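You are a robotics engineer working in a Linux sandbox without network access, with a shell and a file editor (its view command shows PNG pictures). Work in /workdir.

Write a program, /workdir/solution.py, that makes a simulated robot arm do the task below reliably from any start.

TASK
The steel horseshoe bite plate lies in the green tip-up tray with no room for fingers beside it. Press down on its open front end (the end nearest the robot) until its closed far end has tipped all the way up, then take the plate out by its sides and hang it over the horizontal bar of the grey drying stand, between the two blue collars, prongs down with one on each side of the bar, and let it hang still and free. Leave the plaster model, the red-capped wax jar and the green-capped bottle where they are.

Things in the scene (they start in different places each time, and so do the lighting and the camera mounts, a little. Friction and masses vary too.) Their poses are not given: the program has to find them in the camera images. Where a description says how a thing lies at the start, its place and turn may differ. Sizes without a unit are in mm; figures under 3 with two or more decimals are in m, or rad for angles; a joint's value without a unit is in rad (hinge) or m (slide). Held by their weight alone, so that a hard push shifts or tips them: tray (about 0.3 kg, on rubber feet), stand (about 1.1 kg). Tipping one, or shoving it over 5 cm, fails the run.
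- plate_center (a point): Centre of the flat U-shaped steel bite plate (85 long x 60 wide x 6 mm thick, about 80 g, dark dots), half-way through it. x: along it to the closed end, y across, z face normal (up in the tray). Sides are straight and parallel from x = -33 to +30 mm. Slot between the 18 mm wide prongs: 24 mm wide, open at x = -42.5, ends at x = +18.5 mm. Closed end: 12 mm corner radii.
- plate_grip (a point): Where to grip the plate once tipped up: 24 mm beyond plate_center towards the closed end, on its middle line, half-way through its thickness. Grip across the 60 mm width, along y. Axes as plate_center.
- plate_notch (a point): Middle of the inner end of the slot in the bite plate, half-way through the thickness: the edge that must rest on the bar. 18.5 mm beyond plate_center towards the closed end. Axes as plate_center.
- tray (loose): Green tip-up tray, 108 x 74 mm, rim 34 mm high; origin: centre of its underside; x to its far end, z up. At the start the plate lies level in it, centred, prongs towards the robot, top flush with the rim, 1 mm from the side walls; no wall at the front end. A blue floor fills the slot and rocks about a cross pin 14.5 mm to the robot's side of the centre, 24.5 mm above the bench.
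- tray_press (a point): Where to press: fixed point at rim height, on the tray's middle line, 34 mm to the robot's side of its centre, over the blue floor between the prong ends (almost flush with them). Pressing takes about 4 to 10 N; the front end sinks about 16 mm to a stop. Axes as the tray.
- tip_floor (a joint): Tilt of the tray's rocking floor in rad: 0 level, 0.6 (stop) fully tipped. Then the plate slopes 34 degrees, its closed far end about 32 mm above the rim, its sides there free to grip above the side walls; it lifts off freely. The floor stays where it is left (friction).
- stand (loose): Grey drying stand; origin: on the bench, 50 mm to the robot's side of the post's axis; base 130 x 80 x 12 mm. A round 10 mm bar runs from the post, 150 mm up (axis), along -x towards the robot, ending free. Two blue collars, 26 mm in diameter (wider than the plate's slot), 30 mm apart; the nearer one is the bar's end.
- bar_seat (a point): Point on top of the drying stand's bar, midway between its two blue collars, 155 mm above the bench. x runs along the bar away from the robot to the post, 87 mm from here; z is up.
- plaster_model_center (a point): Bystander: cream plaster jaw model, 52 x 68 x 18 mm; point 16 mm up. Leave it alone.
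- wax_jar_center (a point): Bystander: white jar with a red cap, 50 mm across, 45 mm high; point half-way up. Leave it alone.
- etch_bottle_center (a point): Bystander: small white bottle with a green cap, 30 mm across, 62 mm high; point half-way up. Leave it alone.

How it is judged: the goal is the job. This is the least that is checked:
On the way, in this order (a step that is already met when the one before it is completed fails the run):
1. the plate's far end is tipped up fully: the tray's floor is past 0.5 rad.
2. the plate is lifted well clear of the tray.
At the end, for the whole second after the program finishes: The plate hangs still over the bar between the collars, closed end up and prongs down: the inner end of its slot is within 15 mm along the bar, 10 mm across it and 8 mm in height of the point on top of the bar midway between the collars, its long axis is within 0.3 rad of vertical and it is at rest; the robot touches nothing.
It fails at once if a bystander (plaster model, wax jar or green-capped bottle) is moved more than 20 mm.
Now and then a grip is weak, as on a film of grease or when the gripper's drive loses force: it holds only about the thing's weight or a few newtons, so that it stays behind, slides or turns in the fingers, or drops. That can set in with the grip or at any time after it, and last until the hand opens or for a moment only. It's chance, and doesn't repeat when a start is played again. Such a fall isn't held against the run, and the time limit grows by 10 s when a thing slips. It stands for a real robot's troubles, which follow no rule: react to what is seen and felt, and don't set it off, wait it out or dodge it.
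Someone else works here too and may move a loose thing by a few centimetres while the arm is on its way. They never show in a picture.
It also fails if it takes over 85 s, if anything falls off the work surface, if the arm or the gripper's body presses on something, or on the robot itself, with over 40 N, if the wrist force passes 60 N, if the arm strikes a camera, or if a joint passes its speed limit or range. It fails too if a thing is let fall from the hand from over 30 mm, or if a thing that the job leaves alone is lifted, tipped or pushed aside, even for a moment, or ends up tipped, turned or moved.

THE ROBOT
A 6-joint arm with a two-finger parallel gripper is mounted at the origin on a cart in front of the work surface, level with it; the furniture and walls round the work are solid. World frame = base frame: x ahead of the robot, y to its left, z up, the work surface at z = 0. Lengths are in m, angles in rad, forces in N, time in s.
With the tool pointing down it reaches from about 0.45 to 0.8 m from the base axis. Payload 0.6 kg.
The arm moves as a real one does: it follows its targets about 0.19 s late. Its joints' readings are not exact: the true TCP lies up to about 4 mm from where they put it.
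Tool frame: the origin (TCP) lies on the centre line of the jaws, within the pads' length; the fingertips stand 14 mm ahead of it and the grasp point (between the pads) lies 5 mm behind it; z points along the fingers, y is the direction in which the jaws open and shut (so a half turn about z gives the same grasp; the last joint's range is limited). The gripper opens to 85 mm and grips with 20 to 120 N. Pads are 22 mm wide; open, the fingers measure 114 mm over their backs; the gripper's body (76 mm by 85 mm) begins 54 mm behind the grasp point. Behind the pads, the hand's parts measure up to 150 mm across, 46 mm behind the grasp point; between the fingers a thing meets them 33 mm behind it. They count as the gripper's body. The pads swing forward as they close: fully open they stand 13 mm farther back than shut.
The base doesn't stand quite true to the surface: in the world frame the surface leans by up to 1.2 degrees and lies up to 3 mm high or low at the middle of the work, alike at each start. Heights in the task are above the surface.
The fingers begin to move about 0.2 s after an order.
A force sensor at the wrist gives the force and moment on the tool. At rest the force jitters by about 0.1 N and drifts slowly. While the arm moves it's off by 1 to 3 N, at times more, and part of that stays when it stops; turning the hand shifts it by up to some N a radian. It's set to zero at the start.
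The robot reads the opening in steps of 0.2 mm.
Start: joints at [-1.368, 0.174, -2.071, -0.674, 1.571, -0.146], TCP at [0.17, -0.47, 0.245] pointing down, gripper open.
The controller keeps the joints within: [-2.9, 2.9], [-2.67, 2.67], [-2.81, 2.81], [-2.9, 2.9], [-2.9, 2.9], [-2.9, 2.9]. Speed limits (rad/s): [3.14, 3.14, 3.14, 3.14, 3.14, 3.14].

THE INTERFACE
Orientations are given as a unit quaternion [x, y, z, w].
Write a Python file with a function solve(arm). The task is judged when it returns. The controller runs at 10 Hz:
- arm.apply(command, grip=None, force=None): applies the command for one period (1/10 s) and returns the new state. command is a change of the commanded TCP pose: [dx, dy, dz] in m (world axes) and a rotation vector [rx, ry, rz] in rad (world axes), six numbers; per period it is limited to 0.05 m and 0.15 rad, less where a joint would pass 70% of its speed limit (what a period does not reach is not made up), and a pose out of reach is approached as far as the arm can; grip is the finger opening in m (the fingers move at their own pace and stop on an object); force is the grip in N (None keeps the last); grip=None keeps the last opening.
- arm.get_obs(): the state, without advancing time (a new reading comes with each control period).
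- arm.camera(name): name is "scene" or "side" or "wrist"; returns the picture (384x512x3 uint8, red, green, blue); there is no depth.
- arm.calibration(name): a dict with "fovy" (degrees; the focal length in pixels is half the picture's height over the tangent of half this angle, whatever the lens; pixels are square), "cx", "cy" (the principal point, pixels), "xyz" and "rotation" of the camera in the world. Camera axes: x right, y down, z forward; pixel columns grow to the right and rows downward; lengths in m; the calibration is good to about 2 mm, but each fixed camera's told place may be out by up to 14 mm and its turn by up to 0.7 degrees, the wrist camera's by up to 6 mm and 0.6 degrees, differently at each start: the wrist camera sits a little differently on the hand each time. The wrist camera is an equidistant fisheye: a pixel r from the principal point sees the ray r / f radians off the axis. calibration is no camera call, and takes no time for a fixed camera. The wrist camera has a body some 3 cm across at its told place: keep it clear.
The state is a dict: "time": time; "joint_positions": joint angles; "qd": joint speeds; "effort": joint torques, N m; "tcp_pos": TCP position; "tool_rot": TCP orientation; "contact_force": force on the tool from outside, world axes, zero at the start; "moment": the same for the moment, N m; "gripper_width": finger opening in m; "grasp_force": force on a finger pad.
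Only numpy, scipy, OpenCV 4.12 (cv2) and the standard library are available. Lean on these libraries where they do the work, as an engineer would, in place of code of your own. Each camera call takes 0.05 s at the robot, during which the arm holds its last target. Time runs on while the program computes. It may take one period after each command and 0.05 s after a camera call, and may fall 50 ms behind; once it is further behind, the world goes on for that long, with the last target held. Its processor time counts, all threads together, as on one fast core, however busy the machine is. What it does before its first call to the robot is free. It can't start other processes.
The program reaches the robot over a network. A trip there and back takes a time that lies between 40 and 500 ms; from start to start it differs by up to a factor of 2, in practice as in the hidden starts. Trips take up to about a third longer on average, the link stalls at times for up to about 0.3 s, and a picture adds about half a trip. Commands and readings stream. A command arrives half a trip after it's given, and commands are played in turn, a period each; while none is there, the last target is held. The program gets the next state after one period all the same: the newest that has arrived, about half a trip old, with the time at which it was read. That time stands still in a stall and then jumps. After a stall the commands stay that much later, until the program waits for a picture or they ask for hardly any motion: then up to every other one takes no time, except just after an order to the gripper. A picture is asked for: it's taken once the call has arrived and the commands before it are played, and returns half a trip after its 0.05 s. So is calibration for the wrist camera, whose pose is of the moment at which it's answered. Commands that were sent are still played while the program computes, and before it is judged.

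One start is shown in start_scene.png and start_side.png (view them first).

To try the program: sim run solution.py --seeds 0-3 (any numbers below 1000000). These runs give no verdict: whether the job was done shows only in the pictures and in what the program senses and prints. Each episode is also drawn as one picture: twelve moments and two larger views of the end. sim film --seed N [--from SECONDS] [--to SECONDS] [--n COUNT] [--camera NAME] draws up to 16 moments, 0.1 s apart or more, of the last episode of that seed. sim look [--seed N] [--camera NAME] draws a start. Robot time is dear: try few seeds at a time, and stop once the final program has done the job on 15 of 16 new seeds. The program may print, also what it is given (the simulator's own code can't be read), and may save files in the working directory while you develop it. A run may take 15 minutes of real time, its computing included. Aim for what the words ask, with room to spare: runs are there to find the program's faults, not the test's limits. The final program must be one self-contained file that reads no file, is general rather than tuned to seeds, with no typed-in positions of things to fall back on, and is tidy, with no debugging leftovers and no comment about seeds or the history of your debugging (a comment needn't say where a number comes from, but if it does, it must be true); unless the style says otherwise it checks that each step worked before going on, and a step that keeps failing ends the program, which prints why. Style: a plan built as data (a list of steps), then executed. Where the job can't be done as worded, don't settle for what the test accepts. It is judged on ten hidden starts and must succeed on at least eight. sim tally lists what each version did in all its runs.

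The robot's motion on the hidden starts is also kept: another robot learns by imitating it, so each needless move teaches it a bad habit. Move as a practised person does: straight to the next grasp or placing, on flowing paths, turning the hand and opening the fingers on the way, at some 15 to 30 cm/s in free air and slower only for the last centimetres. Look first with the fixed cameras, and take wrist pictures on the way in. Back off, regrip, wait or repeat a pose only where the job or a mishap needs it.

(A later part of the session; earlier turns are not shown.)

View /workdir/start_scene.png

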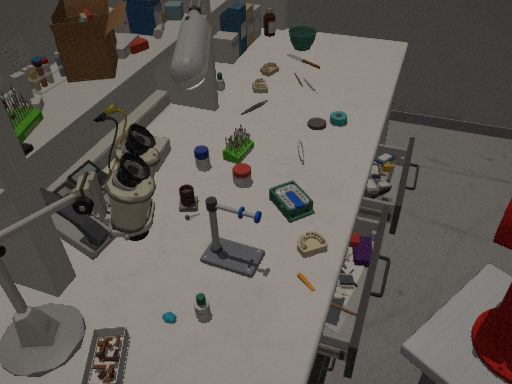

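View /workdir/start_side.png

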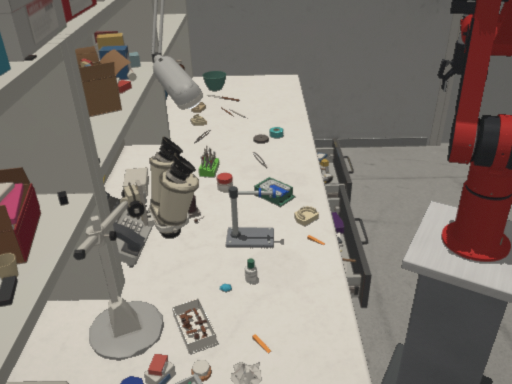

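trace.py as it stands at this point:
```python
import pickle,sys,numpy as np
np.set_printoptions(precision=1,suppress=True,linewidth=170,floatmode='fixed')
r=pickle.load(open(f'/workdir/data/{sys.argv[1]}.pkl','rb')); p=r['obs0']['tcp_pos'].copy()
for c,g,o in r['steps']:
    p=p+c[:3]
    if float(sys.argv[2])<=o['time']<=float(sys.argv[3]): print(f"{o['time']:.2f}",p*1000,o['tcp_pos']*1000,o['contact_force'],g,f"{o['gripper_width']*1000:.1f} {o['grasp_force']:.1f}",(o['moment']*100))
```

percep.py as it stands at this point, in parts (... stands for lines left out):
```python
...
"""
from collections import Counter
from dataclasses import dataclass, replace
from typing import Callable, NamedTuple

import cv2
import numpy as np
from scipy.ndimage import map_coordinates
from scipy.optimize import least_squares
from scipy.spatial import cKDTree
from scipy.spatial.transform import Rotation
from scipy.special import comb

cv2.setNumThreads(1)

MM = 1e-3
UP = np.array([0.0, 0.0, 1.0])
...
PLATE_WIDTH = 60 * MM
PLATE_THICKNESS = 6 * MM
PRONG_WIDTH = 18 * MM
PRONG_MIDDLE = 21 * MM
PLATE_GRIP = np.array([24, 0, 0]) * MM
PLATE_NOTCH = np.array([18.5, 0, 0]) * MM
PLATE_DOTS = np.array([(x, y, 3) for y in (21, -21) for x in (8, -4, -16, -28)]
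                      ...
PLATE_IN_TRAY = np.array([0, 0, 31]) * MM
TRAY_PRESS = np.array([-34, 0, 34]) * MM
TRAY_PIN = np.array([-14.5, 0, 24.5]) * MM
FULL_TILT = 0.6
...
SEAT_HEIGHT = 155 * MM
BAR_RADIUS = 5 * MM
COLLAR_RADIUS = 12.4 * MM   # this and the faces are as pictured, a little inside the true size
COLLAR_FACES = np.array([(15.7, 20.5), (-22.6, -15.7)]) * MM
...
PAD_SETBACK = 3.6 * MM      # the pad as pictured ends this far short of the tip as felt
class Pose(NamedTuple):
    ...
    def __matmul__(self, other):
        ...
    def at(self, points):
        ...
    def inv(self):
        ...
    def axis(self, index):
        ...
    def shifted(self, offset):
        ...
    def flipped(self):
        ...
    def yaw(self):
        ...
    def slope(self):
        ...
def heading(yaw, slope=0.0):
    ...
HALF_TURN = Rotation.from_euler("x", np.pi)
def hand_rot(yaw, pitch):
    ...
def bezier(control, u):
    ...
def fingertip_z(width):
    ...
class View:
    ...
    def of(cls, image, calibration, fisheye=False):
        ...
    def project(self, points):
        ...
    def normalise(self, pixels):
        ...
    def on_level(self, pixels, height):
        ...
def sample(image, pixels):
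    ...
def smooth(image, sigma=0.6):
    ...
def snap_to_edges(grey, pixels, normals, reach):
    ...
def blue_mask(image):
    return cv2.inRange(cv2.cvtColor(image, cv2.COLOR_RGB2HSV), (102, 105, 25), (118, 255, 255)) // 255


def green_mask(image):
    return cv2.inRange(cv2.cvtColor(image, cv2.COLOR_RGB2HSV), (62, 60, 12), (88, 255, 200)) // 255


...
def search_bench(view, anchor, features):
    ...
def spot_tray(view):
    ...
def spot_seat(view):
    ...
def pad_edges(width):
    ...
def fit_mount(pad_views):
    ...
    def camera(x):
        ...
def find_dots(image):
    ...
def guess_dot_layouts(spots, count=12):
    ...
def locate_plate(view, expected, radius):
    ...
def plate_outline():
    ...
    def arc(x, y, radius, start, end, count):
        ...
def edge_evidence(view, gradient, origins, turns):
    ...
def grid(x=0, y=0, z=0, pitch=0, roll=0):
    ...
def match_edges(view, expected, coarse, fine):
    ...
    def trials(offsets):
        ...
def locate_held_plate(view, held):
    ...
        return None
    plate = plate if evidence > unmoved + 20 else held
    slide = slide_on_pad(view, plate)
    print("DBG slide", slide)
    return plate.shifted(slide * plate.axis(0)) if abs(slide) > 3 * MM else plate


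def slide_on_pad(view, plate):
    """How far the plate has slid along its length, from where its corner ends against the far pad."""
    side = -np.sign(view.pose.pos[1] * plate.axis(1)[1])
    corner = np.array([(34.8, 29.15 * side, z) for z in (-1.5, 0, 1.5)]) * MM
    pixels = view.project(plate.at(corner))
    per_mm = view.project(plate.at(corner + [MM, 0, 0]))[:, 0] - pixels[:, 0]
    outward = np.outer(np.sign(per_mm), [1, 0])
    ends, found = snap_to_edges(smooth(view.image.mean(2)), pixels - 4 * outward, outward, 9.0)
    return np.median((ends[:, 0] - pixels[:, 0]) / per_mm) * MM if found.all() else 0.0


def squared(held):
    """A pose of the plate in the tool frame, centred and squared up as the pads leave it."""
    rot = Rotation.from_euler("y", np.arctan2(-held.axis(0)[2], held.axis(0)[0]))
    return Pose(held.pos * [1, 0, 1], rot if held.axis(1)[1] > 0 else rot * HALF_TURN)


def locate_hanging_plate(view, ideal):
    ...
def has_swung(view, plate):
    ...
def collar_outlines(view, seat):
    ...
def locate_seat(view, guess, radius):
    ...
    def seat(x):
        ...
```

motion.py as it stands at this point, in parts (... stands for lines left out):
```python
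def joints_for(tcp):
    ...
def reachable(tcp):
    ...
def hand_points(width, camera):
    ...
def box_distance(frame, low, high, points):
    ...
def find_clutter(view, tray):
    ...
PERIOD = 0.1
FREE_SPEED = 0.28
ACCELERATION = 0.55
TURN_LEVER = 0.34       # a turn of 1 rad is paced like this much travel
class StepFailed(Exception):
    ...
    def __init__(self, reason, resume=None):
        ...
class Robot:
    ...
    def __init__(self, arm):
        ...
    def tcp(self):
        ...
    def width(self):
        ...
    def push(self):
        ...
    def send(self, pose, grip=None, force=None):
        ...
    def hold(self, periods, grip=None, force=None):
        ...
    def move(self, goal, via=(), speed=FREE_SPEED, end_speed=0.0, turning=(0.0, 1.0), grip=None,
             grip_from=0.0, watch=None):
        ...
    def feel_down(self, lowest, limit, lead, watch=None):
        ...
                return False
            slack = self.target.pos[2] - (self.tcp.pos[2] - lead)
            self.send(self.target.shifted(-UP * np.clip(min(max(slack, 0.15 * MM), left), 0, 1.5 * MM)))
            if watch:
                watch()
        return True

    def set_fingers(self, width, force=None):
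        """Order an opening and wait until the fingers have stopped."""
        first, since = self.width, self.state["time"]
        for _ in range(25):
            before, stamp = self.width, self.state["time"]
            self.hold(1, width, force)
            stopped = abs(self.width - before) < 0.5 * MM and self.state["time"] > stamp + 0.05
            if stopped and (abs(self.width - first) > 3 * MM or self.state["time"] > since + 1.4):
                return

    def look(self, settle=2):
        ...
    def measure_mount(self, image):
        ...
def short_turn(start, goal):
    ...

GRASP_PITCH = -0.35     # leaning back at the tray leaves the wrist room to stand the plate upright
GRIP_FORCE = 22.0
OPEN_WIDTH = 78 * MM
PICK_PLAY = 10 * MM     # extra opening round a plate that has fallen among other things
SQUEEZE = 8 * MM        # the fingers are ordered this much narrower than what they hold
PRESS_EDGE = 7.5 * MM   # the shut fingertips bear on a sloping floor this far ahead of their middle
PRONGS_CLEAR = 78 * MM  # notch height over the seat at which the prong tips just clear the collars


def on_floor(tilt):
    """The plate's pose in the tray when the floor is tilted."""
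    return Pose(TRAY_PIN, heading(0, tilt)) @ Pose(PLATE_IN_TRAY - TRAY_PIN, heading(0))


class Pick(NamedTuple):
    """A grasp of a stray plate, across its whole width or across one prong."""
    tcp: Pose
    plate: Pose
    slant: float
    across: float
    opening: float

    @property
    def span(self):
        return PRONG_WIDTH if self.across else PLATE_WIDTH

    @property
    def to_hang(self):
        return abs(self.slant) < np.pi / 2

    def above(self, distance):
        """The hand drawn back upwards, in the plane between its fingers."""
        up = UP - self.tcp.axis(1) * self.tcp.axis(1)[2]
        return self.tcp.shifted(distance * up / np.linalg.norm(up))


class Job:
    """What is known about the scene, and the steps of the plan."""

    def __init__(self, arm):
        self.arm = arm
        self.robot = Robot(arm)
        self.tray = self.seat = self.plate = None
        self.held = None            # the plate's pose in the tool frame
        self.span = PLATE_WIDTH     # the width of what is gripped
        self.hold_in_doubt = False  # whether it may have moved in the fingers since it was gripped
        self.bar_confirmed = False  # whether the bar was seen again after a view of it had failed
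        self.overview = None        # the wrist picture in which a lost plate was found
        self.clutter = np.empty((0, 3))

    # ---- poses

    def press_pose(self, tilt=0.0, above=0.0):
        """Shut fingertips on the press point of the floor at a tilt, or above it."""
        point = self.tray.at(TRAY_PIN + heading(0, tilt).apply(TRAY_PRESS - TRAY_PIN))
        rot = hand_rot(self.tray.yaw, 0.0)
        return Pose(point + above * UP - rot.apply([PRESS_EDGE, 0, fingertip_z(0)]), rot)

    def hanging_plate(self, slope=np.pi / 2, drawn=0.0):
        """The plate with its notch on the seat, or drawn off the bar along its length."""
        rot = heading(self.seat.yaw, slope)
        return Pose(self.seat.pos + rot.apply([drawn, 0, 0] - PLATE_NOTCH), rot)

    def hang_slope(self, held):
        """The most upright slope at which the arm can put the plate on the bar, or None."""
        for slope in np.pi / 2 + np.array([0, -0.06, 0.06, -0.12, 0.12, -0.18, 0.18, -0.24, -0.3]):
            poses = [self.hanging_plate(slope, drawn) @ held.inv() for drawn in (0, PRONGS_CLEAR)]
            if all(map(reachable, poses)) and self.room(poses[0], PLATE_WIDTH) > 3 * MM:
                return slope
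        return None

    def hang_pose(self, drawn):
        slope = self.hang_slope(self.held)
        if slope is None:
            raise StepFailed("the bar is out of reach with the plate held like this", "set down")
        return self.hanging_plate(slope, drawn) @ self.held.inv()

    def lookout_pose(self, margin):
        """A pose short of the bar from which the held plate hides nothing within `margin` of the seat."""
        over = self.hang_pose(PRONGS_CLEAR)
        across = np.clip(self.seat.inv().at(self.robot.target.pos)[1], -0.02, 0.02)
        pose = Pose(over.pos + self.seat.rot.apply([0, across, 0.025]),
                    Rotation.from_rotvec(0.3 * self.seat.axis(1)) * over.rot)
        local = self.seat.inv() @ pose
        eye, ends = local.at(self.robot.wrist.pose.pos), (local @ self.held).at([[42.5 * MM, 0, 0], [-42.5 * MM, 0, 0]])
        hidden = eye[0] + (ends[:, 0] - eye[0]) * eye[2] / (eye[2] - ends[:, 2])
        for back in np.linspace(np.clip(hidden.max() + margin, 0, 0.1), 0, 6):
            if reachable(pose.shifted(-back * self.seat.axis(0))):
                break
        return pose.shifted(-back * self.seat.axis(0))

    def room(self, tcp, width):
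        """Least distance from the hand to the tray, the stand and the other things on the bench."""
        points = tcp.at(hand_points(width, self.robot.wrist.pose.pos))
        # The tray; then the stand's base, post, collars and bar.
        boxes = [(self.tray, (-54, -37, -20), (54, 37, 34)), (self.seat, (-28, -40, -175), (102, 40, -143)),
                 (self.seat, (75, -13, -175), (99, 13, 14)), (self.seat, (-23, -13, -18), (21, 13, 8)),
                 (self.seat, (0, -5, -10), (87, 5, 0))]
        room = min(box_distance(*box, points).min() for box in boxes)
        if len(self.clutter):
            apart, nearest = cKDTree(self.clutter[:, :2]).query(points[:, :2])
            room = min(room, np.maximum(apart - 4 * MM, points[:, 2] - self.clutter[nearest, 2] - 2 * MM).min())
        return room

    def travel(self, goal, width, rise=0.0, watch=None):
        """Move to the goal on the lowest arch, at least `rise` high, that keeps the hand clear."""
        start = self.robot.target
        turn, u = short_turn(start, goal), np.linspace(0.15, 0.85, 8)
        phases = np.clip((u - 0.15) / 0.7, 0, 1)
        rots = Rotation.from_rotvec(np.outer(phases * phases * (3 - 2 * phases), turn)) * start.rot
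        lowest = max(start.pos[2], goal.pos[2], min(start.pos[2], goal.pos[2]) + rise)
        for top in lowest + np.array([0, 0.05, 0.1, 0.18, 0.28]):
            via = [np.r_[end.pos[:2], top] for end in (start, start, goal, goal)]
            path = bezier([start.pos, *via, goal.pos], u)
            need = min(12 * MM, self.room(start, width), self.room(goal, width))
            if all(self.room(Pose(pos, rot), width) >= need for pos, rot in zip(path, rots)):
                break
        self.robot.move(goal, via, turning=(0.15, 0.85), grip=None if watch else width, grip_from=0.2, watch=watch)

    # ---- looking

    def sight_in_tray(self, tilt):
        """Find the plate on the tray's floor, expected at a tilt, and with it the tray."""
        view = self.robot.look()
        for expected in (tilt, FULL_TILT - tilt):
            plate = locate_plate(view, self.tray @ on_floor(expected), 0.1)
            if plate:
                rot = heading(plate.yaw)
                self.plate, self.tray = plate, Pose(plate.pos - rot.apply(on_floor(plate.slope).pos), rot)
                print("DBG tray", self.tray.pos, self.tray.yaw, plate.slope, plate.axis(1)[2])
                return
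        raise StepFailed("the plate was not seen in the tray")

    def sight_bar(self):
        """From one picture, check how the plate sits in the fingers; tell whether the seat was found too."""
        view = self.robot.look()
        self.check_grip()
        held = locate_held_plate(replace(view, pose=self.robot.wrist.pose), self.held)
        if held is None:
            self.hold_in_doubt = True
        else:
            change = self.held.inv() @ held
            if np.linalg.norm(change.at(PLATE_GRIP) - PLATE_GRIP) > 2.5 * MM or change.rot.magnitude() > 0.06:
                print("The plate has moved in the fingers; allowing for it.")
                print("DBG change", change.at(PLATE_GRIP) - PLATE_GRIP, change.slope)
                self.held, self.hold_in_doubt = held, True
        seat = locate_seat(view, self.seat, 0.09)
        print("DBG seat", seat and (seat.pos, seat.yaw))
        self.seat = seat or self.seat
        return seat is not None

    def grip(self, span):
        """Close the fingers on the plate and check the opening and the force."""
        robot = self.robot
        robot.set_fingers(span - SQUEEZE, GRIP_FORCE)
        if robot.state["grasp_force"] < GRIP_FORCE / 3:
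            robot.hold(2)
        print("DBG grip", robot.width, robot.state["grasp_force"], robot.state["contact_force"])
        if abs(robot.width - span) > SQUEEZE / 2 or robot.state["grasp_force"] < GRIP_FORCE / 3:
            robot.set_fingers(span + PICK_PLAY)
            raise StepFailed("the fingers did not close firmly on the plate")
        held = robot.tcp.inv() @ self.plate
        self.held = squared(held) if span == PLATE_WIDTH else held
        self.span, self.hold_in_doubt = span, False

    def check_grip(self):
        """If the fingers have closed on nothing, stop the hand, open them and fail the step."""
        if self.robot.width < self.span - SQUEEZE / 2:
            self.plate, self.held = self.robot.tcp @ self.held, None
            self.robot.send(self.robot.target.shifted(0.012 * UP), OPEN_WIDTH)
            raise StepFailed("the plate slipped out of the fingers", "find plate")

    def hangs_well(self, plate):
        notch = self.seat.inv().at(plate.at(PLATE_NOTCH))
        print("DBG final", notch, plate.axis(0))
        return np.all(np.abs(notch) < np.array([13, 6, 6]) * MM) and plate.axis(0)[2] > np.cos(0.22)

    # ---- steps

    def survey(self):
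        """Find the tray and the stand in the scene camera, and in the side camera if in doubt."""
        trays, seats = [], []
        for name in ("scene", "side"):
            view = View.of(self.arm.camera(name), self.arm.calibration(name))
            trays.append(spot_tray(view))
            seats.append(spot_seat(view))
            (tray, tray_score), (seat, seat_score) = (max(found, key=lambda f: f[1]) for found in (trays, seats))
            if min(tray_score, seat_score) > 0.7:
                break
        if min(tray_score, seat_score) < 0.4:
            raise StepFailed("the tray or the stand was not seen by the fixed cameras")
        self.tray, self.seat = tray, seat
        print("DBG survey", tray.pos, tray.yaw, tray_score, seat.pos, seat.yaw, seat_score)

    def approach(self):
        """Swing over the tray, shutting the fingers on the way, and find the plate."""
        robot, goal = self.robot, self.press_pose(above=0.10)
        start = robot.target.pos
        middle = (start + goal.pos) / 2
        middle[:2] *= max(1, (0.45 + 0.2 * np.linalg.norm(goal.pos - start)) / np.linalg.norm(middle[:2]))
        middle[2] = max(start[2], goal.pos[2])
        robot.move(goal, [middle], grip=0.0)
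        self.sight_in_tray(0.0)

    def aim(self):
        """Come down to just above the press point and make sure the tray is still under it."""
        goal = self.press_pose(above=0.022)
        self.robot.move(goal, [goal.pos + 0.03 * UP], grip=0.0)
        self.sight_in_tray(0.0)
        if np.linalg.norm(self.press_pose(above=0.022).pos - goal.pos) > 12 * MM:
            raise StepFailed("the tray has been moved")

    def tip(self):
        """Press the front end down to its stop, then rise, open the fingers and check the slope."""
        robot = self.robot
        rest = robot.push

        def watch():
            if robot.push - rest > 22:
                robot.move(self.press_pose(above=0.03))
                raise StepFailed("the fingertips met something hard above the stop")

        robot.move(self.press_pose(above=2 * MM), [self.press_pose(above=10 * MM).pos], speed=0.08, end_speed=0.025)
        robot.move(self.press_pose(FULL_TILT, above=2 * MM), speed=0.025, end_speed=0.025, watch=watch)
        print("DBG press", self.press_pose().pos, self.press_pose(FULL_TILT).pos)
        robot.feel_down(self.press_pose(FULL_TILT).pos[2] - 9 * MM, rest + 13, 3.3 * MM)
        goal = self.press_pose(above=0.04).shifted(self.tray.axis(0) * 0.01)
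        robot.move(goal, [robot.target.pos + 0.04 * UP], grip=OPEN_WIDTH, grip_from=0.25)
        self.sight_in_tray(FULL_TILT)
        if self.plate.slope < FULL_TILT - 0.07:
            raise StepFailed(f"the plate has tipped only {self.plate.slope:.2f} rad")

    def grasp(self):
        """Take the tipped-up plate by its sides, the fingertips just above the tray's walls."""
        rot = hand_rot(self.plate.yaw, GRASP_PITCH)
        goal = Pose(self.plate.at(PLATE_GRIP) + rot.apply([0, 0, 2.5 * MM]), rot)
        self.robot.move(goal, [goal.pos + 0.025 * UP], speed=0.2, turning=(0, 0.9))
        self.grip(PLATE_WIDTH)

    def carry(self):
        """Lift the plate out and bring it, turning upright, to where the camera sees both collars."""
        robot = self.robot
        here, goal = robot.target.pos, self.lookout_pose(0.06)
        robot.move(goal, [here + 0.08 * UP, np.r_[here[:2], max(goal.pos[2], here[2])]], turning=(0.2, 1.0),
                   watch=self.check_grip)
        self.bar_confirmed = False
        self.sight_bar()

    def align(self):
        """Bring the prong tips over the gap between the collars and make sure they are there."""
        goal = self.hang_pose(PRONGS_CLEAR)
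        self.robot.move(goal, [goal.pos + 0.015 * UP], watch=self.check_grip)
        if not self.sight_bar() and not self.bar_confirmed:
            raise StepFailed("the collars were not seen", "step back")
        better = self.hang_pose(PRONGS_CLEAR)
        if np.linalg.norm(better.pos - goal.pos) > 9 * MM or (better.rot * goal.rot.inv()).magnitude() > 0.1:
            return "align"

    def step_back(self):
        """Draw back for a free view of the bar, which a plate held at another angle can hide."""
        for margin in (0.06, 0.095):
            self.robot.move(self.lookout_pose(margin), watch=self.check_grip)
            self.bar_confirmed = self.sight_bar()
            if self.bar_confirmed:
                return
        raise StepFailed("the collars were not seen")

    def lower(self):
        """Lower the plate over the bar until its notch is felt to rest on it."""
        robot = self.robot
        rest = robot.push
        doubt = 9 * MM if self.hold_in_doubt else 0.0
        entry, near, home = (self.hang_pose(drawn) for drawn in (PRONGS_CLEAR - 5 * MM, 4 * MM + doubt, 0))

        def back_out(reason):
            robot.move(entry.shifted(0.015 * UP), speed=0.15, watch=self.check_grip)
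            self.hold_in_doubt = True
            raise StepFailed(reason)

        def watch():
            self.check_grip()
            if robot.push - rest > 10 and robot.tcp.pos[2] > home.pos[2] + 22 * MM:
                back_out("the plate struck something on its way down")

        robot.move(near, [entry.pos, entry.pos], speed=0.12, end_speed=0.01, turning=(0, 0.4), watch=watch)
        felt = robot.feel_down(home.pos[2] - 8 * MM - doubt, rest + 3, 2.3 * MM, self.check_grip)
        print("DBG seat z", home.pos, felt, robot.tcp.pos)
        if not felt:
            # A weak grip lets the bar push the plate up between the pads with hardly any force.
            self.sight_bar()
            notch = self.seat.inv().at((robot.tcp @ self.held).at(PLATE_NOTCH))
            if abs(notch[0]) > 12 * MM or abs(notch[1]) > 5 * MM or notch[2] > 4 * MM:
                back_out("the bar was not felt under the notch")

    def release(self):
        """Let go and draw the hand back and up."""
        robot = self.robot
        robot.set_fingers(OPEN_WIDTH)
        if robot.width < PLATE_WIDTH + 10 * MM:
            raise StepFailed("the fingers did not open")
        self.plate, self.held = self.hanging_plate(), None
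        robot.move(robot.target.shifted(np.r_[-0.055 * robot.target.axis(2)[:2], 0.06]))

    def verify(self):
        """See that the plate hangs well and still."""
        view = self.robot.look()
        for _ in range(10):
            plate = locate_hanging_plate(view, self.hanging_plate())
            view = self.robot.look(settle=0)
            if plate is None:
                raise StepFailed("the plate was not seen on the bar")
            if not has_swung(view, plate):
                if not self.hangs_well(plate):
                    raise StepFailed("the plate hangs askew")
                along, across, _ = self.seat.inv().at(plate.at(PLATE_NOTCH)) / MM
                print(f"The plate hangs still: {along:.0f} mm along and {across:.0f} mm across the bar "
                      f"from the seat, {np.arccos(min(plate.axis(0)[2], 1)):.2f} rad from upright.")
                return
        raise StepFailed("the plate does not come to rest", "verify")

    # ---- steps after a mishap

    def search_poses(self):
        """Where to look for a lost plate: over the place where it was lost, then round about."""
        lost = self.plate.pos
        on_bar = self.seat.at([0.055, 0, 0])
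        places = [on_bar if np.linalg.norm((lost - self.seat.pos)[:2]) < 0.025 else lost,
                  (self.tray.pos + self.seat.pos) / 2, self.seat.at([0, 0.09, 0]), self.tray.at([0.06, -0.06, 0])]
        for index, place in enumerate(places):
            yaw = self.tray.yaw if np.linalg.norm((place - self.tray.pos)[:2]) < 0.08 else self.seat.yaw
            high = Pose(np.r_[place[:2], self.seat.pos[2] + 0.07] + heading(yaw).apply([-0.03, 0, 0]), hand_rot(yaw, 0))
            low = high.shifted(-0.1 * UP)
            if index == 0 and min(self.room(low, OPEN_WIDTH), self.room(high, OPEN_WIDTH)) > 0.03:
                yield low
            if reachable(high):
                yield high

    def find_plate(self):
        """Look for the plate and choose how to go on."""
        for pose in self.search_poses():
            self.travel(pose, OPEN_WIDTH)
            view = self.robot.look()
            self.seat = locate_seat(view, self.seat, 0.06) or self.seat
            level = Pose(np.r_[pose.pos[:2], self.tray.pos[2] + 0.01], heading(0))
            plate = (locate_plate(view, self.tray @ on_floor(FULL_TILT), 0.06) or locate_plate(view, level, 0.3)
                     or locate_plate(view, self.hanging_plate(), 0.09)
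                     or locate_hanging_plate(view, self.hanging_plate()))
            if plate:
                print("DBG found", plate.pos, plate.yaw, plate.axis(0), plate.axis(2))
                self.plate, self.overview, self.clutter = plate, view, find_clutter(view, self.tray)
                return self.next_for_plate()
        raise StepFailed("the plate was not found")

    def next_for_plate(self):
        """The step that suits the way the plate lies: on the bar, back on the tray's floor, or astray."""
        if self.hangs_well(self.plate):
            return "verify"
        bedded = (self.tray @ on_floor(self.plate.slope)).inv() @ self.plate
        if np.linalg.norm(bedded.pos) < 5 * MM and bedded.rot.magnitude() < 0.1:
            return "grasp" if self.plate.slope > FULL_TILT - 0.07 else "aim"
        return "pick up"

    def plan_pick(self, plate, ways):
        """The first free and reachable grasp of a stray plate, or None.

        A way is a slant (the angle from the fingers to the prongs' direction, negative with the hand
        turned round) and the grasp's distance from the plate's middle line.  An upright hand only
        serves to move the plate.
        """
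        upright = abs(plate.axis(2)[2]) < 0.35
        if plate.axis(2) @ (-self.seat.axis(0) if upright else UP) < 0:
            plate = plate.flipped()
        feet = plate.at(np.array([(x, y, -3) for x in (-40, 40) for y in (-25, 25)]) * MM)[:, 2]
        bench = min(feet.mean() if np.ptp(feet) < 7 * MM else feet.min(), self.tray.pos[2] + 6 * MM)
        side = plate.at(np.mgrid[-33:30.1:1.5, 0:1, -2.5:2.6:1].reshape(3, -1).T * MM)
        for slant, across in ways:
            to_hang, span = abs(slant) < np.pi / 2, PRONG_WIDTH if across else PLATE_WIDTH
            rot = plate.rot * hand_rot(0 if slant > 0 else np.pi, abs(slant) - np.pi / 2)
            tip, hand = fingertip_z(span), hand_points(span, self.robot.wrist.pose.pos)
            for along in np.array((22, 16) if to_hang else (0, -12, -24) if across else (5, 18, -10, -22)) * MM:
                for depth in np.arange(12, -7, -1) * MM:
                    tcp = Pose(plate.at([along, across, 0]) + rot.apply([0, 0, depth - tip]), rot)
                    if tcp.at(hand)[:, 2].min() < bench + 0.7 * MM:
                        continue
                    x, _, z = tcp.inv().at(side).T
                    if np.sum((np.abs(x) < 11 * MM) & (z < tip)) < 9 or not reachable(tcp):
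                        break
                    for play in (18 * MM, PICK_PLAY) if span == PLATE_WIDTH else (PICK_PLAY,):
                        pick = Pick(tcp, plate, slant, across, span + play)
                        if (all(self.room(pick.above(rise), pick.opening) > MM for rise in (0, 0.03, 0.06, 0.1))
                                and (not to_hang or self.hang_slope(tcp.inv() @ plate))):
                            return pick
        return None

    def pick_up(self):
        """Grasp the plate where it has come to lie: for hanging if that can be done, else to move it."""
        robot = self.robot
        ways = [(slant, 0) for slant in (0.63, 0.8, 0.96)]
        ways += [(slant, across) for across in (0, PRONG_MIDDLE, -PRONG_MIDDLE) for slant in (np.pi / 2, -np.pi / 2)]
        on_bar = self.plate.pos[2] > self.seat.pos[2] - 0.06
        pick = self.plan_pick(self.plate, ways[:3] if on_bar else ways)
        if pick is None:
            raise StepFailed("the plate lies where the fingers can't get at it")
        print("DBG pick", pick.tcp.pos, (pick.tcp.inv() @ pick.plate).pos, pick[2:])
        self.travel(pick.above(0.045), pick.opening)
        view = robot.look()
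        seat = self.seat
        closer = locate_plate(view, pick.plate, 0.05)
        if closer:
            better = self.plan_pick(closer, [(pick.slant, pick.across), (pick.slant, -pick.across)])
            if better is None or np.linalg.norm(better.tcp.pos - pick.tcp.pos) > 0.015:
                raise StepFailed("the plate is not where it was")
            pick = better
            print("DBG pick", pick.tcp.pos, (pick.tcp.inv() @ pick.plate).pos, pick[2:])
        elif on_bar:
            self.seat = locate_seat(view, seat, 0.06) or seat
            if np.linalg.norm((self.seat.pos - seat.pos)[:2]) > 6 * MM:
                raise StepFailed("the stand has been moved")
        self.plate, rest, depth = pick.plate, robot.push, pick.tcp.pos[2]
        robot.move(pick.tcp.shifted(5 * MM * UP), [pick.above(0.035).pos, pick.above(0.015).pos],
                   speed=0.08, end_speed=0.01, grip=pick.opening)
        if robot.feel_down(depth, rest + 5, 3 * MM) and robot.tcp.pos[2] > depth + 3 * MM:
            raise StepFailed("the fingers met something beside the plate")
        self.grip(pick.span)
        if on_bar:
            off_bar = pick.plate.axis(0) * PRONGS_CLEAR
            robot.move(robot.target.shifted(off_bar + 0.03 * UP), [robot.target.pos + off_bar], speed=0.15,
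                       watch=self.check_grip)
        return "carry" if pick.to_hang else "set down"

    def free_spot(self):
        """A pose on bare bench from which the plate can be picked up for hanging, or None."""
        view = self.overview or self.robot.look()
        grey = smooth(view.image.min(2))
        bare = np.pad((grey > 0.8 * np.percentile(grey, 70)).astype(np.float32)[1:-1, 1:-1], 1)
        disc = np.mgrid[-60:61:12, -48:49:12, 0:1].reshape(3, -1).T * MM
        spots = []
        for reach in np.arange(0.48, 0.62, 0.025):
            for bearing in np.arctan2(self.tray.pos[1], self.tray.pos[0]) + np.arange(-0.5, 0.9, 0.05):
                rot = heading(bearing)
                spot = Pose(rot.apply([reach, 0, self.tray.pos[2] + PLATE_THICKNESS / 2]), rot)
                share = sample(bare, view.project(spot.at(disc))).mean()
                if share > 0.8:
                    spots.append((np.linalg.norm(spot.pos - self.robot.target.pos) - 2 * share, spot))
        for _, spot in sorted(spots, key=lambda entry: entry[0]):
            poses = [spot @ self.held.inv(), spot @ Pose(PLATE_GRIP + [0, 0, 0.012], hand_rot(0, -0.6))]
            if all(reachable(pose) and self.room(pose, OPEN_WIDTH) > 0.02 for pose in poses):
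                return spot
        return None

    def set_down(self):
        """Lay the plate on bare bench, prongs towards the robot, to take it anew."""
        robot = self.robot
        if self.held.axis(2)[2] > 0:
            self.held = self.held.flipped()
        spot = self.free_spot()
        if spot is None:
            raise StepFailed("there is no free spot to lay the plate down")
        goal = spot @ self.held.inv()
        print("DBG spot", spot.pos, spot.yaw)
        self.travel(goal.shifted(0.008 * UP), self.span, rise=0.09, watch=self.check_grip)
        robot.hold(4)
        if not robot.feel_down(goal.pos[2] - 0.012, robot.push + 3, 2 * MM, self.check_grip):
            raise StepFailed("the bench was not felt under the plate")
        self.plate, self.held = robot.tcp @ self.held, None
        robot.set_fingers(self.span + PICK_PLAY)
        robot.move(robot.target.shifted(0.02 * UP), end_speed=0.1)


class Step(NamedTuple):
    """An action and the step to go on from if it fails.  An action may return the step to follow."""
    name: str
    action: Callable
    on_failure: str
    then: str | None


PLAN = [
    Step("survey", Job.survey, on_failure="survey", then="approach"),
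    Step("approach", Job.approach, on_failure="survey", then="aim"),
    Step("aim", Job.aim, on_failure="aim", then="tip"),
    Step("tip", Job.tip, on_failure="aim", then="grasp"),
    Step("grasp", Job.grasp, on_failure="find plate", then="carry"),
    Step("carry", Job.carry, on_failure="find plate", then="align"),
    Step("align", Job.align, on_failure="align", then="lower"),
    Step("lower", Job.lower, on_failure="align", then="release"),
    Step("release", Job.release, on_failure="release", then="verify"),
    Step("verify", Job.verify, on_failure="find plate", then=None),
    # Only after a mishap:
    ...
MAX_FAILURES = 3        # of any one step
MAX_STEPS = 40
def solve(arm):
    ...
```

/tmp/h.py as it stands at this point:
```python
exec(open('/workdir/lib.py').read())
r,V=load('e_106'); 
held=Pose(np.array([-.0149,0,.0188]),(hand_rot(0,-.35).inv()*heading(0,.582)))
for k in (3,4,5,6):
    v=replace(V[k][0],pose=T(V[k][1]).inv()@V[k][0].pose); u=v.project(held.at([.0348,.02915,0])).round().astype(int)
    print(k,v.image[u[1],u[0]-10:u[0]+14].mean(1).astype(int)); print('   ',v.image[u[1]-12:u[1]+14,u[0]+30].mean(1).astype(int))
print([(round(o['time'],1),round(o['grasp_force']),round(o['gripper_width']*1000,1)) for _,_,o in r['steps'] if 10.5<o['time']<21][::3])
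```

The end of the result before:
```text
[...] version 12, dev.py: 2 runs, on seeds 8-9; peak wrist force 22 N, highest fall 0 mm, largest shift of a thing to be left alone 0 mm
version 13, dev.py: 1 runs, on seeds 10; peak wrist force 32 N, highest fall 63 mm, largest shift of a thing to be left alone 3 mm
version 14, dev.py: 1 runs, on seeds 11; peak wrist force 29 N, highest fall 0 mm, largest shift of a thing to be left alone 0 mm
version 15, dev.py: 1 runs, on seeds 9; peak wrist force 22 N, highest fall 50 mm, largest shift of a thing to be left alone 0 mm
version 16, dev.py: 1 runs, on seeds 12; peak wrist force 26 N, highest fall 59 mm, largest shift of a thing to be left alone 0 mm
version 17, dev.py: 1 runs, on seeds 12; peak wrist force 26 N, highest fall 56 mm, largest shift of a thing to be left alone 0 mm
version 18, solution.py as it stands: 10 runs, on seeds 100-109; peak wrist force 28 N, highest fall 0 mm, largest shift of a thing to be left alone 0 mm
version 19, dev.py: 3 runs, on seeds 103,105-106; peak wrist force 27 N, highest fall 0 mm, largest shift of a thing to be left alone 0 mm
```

```bash
cd /workdir; python3 trace.py e_106 12.6 14.5
```

View /workdir/pics/part_1_106.png

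```text
12.62 [551.0 132.3 262.9] [567.1  96.6 258.5] [-1.1 -1.8 -0.8] None 59.2 26.7 [-5.8 26.7  0.9]
12.72 [549.8 135.2 262.9] [562.3 107.7 262.2] [-0.4 -0.3  1.2] None 59.2 26.7 [-3.3 27.9  0.6]
12.82 [549.8 135.2 262.9] [558.0 117.7 264.5] [-1.0  0.7  0.1] None 59.2 26.7 [-3.9 30.2  2.0]
12.93 [549.8 135.2 262.9] [554.4 125.7 265.2] [-0.4  0.1 -0.4] None 59.2 26.7 [-3.5 30.3  2.4]
13.29 [552.2 137.5 262.6] [550.4 133.6 264.5] [ 0.1  0.1 -0.1] None 59.2 26.7 [-4.3 29.8  0.4]
13.39 [557.3 142.3 261.8] [550.4 133.9 264.5] [-0.2 -0.3  0.0] None 59.2 26.7 [-6.7 30.5  0.3]
13.49 [562.8 147.4 260.5] [551.3 135.3 264.0] [-0.2 -1.1 -0.1] None 59.2 26.7 [-6.7 33.1  2.3]
13.59 [567.9 152.3 258.7] [555.2 138.6 264.1] [-0.6 -0.5 -0.8] None 59.2 26.7 [-6.5 30.5  0.7]
13.69 [572.0 156.1 256.4] [560.3 143.1 263.3] [-1.3 -0.3 -0.6] None 59.8 5.2 [-5.7 34.9  0.3]
13.79 [574.7 158.6 254.1] [566.3 147.9 262.8] [-0.1 -0.9 -0.9] None 59.1 29.6 [-6.0 33.7 -1.4]
13.89 [576.5 160.3 251.7] [570.9 152.2 260.1] [-0.2 -1.2 -1.3] None 59.1 29.6 [-7.4 40.3  0.1]
13.99 [577.6 161.3 249.3] [574.4 155.5 257.4] [-0.9 -0.0 -1.0] None 59.1 29.6 [-7.3 45.5 -2.0]
14.09 [578.1 161.8 246.8] [576.8 157.9 254.8] [-0.0 -0.1 -0.1] None 59.1 29.6 [-10.5  49.6   1.0]
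14.19 [578.2 162.0 245.0] [578.4 159.4 252.4] [-0.5 -0.7 -0.8] None 59.1 29.6 [-9.8 53.5  0.5]
14.29 [578.2 162.0 245.0] [579.2 160.4 249.9] [ 0.1 -0.7 -0.7] None 59.1 29.6 [-9.5 53.2  1.3]
14.39 [578.2 162.0 245.0] [579.5 160.8 247.9] [-0.2 -0.2 -0.1] None 59.1 29.6 [-10.5  56.4   1.6]
```

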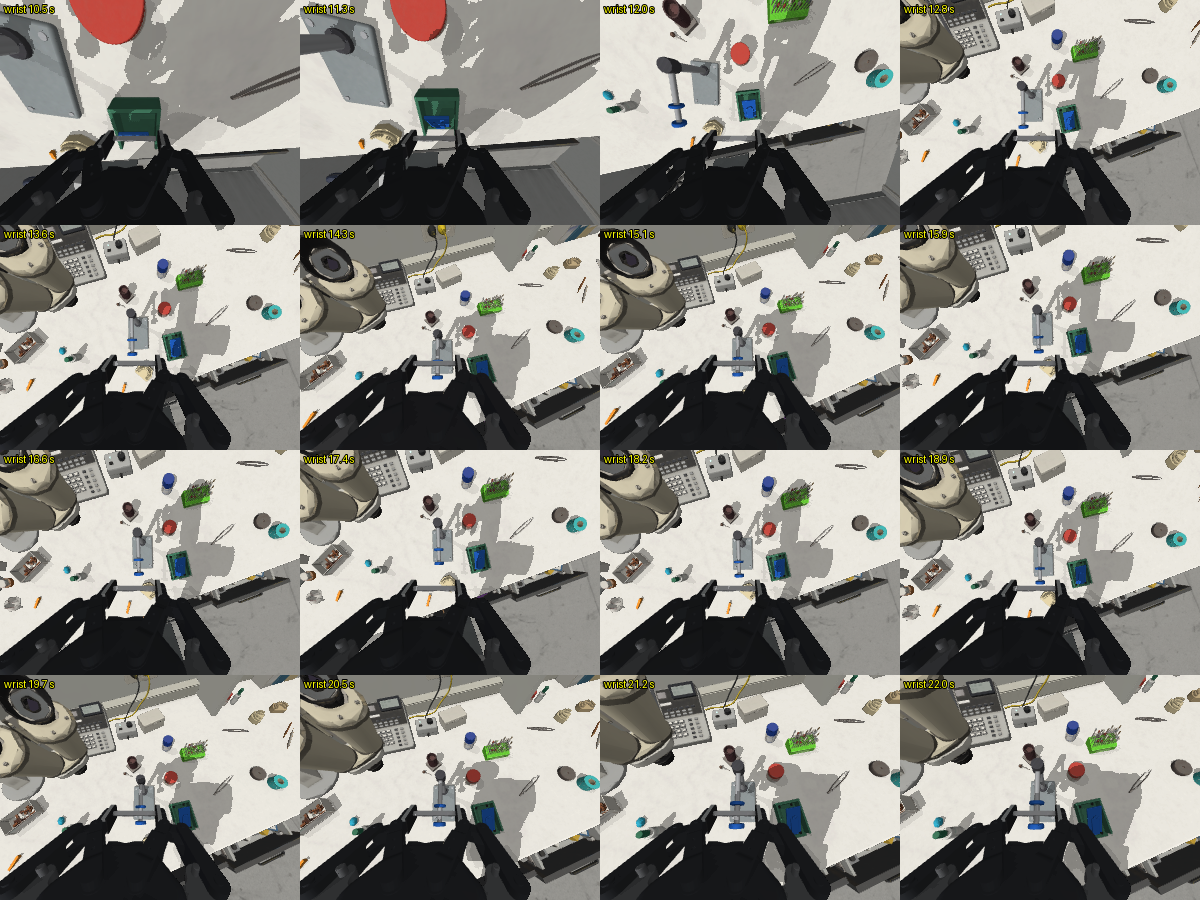

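```bash
cd /workdir; cp percep.py percep_old.py; python3 - <<'E'
s=open('percep.py').read()
def rep(a,b):
    global s
    assert s.count(a)==1,a
    s=s.replace(a,b)
rep('''    return cv2.inRange(cv2.cvtColor(image, cv2.COLOR_RGB2HSV), (102, 105, 25), (118, 255, 255)) // 255
''','''    """The blue of the collars and the tray's floor, in shade or washed out by glare, but not bluish grey."""
    red, green, blue = cv2.split(image.astype(np.float32))
    return ((blue - green > 0.16 * blue + 8) & (green > red)).astype(np.uint8)
''')
rep("(62, 60, 12)","(62, 50, 12)")
a=s.index("def slide_on_pad"); b=s.index("def squared")
s=s[:a]+'''def slide_on_pad(view, plate):
    """How far the plate has slid along its length, from where its corner ends against the far pad."""
    side = -np.sign(view.pose.pos[1] * plate.axis(1)[1])
    slides = np.arange(-20, 8, 0.25)
    corner = np.stack(np.meshgrid(34.8 + slides, 29.15 * side, (-1.5, 0, 1.5)), -1)[0] * MM
    profile = sample(smooth(view.image.mean(2)), view.project(plate.at(corner))).mean(1)
    drop = -gaussian_filter1d(profile, 4, order=1)
    edges = find_peaks(drop, height=max(0.8, 0.3 * drop.max()))[0]
    return slides[edges[-1]] * MM if len(edges) else 0.0


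'''+s[b:]
rep("from scipy.ndimage import map_coordinates\nfrom scipy.optimize import least_squares\n","from scipy.ndimage import gaussian_filter1d, map_coordinates\nfrom scipy.optimize import least_squares\nfrom scipy.signal import find_peaks\n")
s=s.rstrip()+'''


def collars_in_place(view, seat):
    """Whether what shows of the collars, which may be partly hidden, is where it should be."""
    pixels = np.argwhere(blue_mask(view.image))[:, ::-1].astype(float)
    if not len(pixels):
        return False
    spots = seat.inv().at(view.on_level(pixels, seat.pos[2] - BAR_RADIUS))
    pixels = pixels[(np.abs(spots[:, 0]) < 0.075) & (np.abs(spots[:, 1]) < 0.03)]
    outlines = view.project(seat.at(collar_outlines(view, seat)[0])).astype(np.float32).reshape(2, -1, 2)
    inside = sum(any(cv2.pointPolygonTest(outline, pixel, True) > -2.5 for outline in outlines) for pixel in pixels)
    return inside > max(120, 0.93 * len(pixels))
'''
open('percep.py','w').write(s)

s=open('motion.py').read()
rep("PRONGS_CLEAR = 78 * MM  # notch height over the seat at which the prong tips just clear the collars\n","""PRONGS_CLEAR = 74 * MM  # notch height over the seat at which the prong tips just clear the collars
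LAST_LOOK = 10 * MM     # notch height at which the seat is checked for the last time
""")
rep("        self.bar_confirmed = False  # whether the bar was seen again after a view of it had failed\n","")
rep("        self.bar_confirmed = False\n","")
rep('''        seat = locate_seat(view, self.seat, 0.09)
        print("DBG seat", seat and (seat.pos, seat.yaw))
        self.seat = seat or self.seat
        return seat is not None
''','''        seat = locate_seat(view, self.seat, 0.09)
        print("DBG seat", seat and (seat.pos, seat.yaw), collars_in_place(view, self.seat))
        self.seat = seat or self.seat
        return seat is not None or collars_in_place(view, self.seat)
''')
rep('''    def set_fingers(self''','''    def recoil(self, grip=None):
        """Break off a move at once, drawing the target back up to a little above the arm."""
        self.send(self.target.shifted(UP * np.clip(self.tcp.pos[2] + 0.01 - self.target.pos[2], 0, 0.045)), grip)

    def set_fingers(self''')
rep('''            self.robot.send(self.robot.target.shifted(0.012 * UP), OPEN_WIDTH)
            raise StepFailed("the plate slipped out of the fingers", "find plate")
''','''            self.robot.recoil(OPEN_WIDTH)
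            raise StepFailed("the plate slipped out of the fingers", "find plate")
        if self.robot.state["grasp_force"] < GRIP_FORCE / 2:
            self.hold_in_doubt = True
''')
rep('''"""If the fingers have closed on nothing, stop the hand, open them and fail the step."""''','''"""Fail the step if the fingers have closed on nothing, and note a grip that goes weak."""''')
rep('''            if robot.push - rest > 22:
''','''            if robot.push - rest > 22:
                robot.recoil()
''')
a=s.index("    def align"); b=s.index("    def release")
s=s[:a]+'''    def align(self):
        """Bring the prong tips over the gap between the collars and make sure they are there."""
        here, goal = self.robot.target.pos, self.hang_pose(PRONGS_CLEAR)
        over = goal.pos + 0.015 * UP
        self.robot.move(goal, [np.r_[here[:2], over[2]], over] if here[2] < over[2] else [over], watch=self.check_grip)
        if not self.sight_bar():
            raise StepFailed("the collars were not seen")
        better = self.hang_pose(PRONGS_CLEAR)
        if np.linalg.norm((better.pos - goal.pos)[:2]) > 6 * MM or (better.rot * goal.rot.inv()).magnitude() > 0.1:
            return "align"

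    def step_back(self):
        """Draw back for a free view of the bar, which the plate can hide."""
        for margin in (0.06, 0.095):
            self.robot.move(self.lookout_pose(margin), [self.robot.target.pos + 0.02 * UP], watch=self.check_grip)
            if self.sight_bar():
                return
        raise StepFailed("the collars were not seen")

    def back_out(self, reason, entry):
        """Draw the plate back off the bar, to where it went on, and fail the step."""
        self.robot.recoil()
        self.robot.move(entry, speed=0.15, watch=self.check_grip)
        raise StepFailed(reason)

    def thread(self):
        """Lower the prongs either side of the bar and check that the stand is still where it was."""
        robot, rest, seat = self.robot, self.robot.push, self.seat
        entry, inside, goal = (self.hang_pose(drawn) for drawn in (PRONGS_CLEAR, PRONGS_CLEAR - 5 * MM, LAST_LOOK))

        def watch():
            self.check_grip()
            if robot.push - rest > 7 and robot.tcp.pos[2] > goal.pos[2] + 15 * MM:
                self.back_out("the plate struck something on its way down", entry)

        robot.move(goal, [inside.pos, inside.pos], speed=0.08, turning=(0, 0.4), watch=watch)
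        self.rest_push = rest
        if not self.sight_bar() or np.linalg.norm((self.seat.pos - seat.pos)[:2]) > 6 * MM:
            self.back_out("the stand has been moved", entry)

    def seat_plate(self):
        """Set the plate down until its notch is felt to rest on the bar."""
        robot = self.robot
        home, doubt = self.hang_pose(0), 5 * MM if self.hold_in_doubt else 0.0
        if robot.push < self.rest_push + 3:
            robot.move(self.hang_pose(2.5 * MM + doubt), speed=0.04, end_speed=0.01, watch=self.check_grip)
        felt = robot.feel_down(home.pos[2] - 7 * MM - doubt, self.rest_push + 3, 2.3 * MM, self.check_grip)
        print("DBG seat z", home.pos, felt, robot.tcp.pos)
        if not felt:
            # A weak grip lets the bar push the plate up between the pads with hardly any force.
            entry, seen = self.hang_pose(PRONGS_CLEAR), self.sight_bar()
            along, across, height = self.seat.inv().at((robot.tcp @ self.held).at(PLATE_NOTCH)) / MM
            if not seen or abs(along) > 12 or abs(across) > 5 or height > 4:
                self.back_out("the bar was not felt under the notch", entry)

'''+s[b:]
rep("        self.overview = None ","        self.rest_push = 0.0        # the upward force on the tool while the plate hangs free in the hand\n        self.overview = None ")
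rep('''        robot, rest, seat = self.robot, self.robot.push, self.seat
''','''        robot, seat, self.rest_push = self.robot, self.seat, self.robot.push
''')
rep("robot.push - rest > 7 and","robot.push > self.rest_push + 7 and")
rep("        self.rest_push = rest\n","")
rep('''    Step("align", Job.align, on_failure="align", then="lower"),
    Step("lower", Job.lower, on_failure="align", then="release"),
''','''    Step("align", Job.align, on_failure="step back", then="thread"),
    Step("thread", Job.thread, on_failure="step back", then="seat"),
    Step("seat", Job.seat_plate, on_failure="step back", then="release"),
''')
rep('''        if not self.sight_bar() or np.linalg.norm((self.seat.pos - seat.pos)[:2]) > 6 * MM:
            self.back_out("the stand has been moved", entry)
''','''        if not self.sight_bar():
            self.back_out("the collars are not where they were", entry)
        if np.linalg.norm((self.seat.pos - seat.pos)[:2]) > 6 * MM:
            self.back_out("the stand has been moved", entry, resume="align")
''')
rep("def back_out(self, reason, entry):","def back_out(self, reason, entry, resume=None):")
rep('''watch=self.check_grip)
        raise StepFailed(reason)''','''watch=self.check_grip)
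        raise StepFailed(reason, resume)''')
open('motion.py','w').write(s)
E
cat > /tmp/h.py <<'E'
exec(open('/workdir/lib.py').read())
import percep_old as old, glob, os
held=Pose(np.array([-.0149,0,.0188]),(hand_rot(0,-.35).inv()*heading(0,.582)))
for n,ks in (('b_4',(3,4)),('b_5',(3,4)),('c_8',(3,4)),('e_105',(3,4,5,6)),('e_106',(3,4,5,6)),('t_11',(3,4,5,6,7,8,13,14))):
    r,V=load(n)
    print(n,np.array([slide_on_pad(replace(V[k][0],pose=T(V[k][1]).inv()@V[k][0].pose),held) for k in ks])*1000)
r,V=load('e_106'); g=Pose(np.array([.575,.16,.155]),heading(.2))
for k in (3,4,5,6): s=locate_seat(V[k][0],g,.09); print(k,s and s.pos*1000, s and collars_in_place(V[k][0],s), s and collars_in_place(V[k][0],s.shifted([.004,0,0])))
for f in sorted(glob.glob('data/[a-e]*_*.pkl')):
    r=pickle.load(open(f,'rb')); ex=[]
    for n,im,o in r['pics']:
        ex.append(int((blue_mask(im)&(1-cv2.dilate(old.blue_mask(im),np.ones((5,5))))).sum()))
    v=View.of(r['pics'][1][1],r['cal']['scene']); ov=old.View.of(r['pics'][1][1],r['cal']['scene']); a,b=spot_tray(v),spot_seat(v); c,d=old.spot_tray(ov),old.spot_seat(ov)
    dips=[round(o['time'],1) for _,_,o in r['steps'] if 58<o['gripper_width']*1000<60.1 and o['grasp_force']<12 and o['time']>10]
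    print(os.path.basename(f),ex[:8],round(a[1],2),round(b[1],2),round(np.linalg.norm(a[0].pos-c[0].pos)*1000),round(np.linalg.norm(b[0].pos-d[0].pos)*1000),dips)
E
OMP_NUM_THREADS=1 python3 /tmp/h.py
```

```text
b_4 [-0.25  0.  ]
b_5 [0.5 0.5]
c_8 [0.5  0.75]
e_105 [0.5  0.5  0.5  0.25]
e_106 [-0.5 -4.  -4.  -4. ]
t_11 [ 0.    0.    3.    2.75 -0.75 -0.75 -5.75 -5.75]
3 [567.96 168.76 153.74] True False
4 None None None
5 [568.65 166.56 154.72] True False
6 [568.91 166.57 153.84] True False
a_0.pkl [0, 21, 0, 0, 0] 0.8 0.93 0 0 []
a_1.pkl [0, 0, 0, 0, 0, 177, 202, 33] 0.86 0.97 0 0 []
a_2.pkl [0, 1, 0, 0, 0, 4, 0, 0] 0.92 0.99 0 2 []
a_3.pkl [0, 0, 0, 0, 0, 0, 0, 0] 0.91 0.98 0 0 []
b_4.pkl [1, 2, 0, 0, 0, 5, 7, 0] 0.83 0.94 1 0 []
b_5.pkl [1, 0, 0, 0, 0, 0, 0, 0] 0.9 0.98 0 2 []
b_6.pkl [0, 0, 0, 0, 0, 1, 2, 1] 0.87 0.98 0 0 []
c_8.pkl [2, 5, 0, 0, 0, 0, 0, 0] 0.84 0.87 0 0 []
c_9.pkl [44, 4, 0, 0, 0, 0, 7, 0] 0.87 0.98 0 0 []
d15_10.pkl [0, 70, 0, 0, 0, 0, 0, 0] 0.79 0.95 1 0 [12.9]
d22_8.pkl [2, 5, 0, 0, 0, 0, 0, 0] 0.84 0.87 0 0 [13.8]
d40_12.pkl [0, 2, 0, 0, 0, 0, 0, 0] 0.93 0.68 0 134 [30.2]
d43_9.pkl [44, 4, 0, 0, 0, 0, 10, 0] 0.87 0.98 0 0 []
d47_9.pkl [44, 4, 0, 0, 0, 0, 9, 22] 0.87 0.98 0 0 []
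d9_7.pkl [0, 1, 0, 0, 0, 0, 0, 0] 0.86 0.96 0 0 [10.6, 10.7, 10.8, 10.9]
e_103.pkl [0, 2, 0, 0, 0, 1, 5, 1] 0.89 0.99 0 0 [20.1]
e_105.pkl [0, 0, 0, 0, 0, 0, 0, 0] 0.89 0.9 0 0 []
e_106.pkl [128, 0, 0, 0, 0, 132, 19, 21] 0.9 0.97 0 0 [13.7]
```

```bash
cd /workdir; cat > /tmp/h2.py <<'E'
exec(open('/workdir/lib.py').read())
import percep_old as old
ims=[]
r=pickle.load(open('data/d40_12.pkl','rb')); im=r['pics'][1][1]; print(old.spot_seat(old.View.of(im,r['cal']['scene'])),spot_seat(View.of(im,r['cal']['scene'])))
for x in (im,np.dstack([old.blue_mask(im)*255,blue_mask(im)*255,green_mask(im)*255])): ims.append(cv2.resize(x[120:260,190:350],None,fx=5,fy=5,interpolation=cv2.INTER_NEAREST))
sheet(ims,2)
E
python3 /tmp/h2.py
```

View /tmp/m.png

```text
(Pose(pos=array([0.45, 0.16, 0.15]), rot=Rotation.from_matrix(array([[ 1.  ,  0.05,  0.  ],
                            [-0.05,  1.  , -0.  ],
                            [-0.  ,  0.  ,  1.  ]]))), np.float64(0.4959335922049978)) (Pose(pos=array([0.58, 0.17, 0.15]), rot=Rotation.from_matrix(array([[ 0.83, -0.55,  0.  ],
                            [ 0.55,  0.83,  0.  ],
                            [ 0.  ,  0.  ,  1.  ]]))), np.float64(0.6774075010709346))
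```

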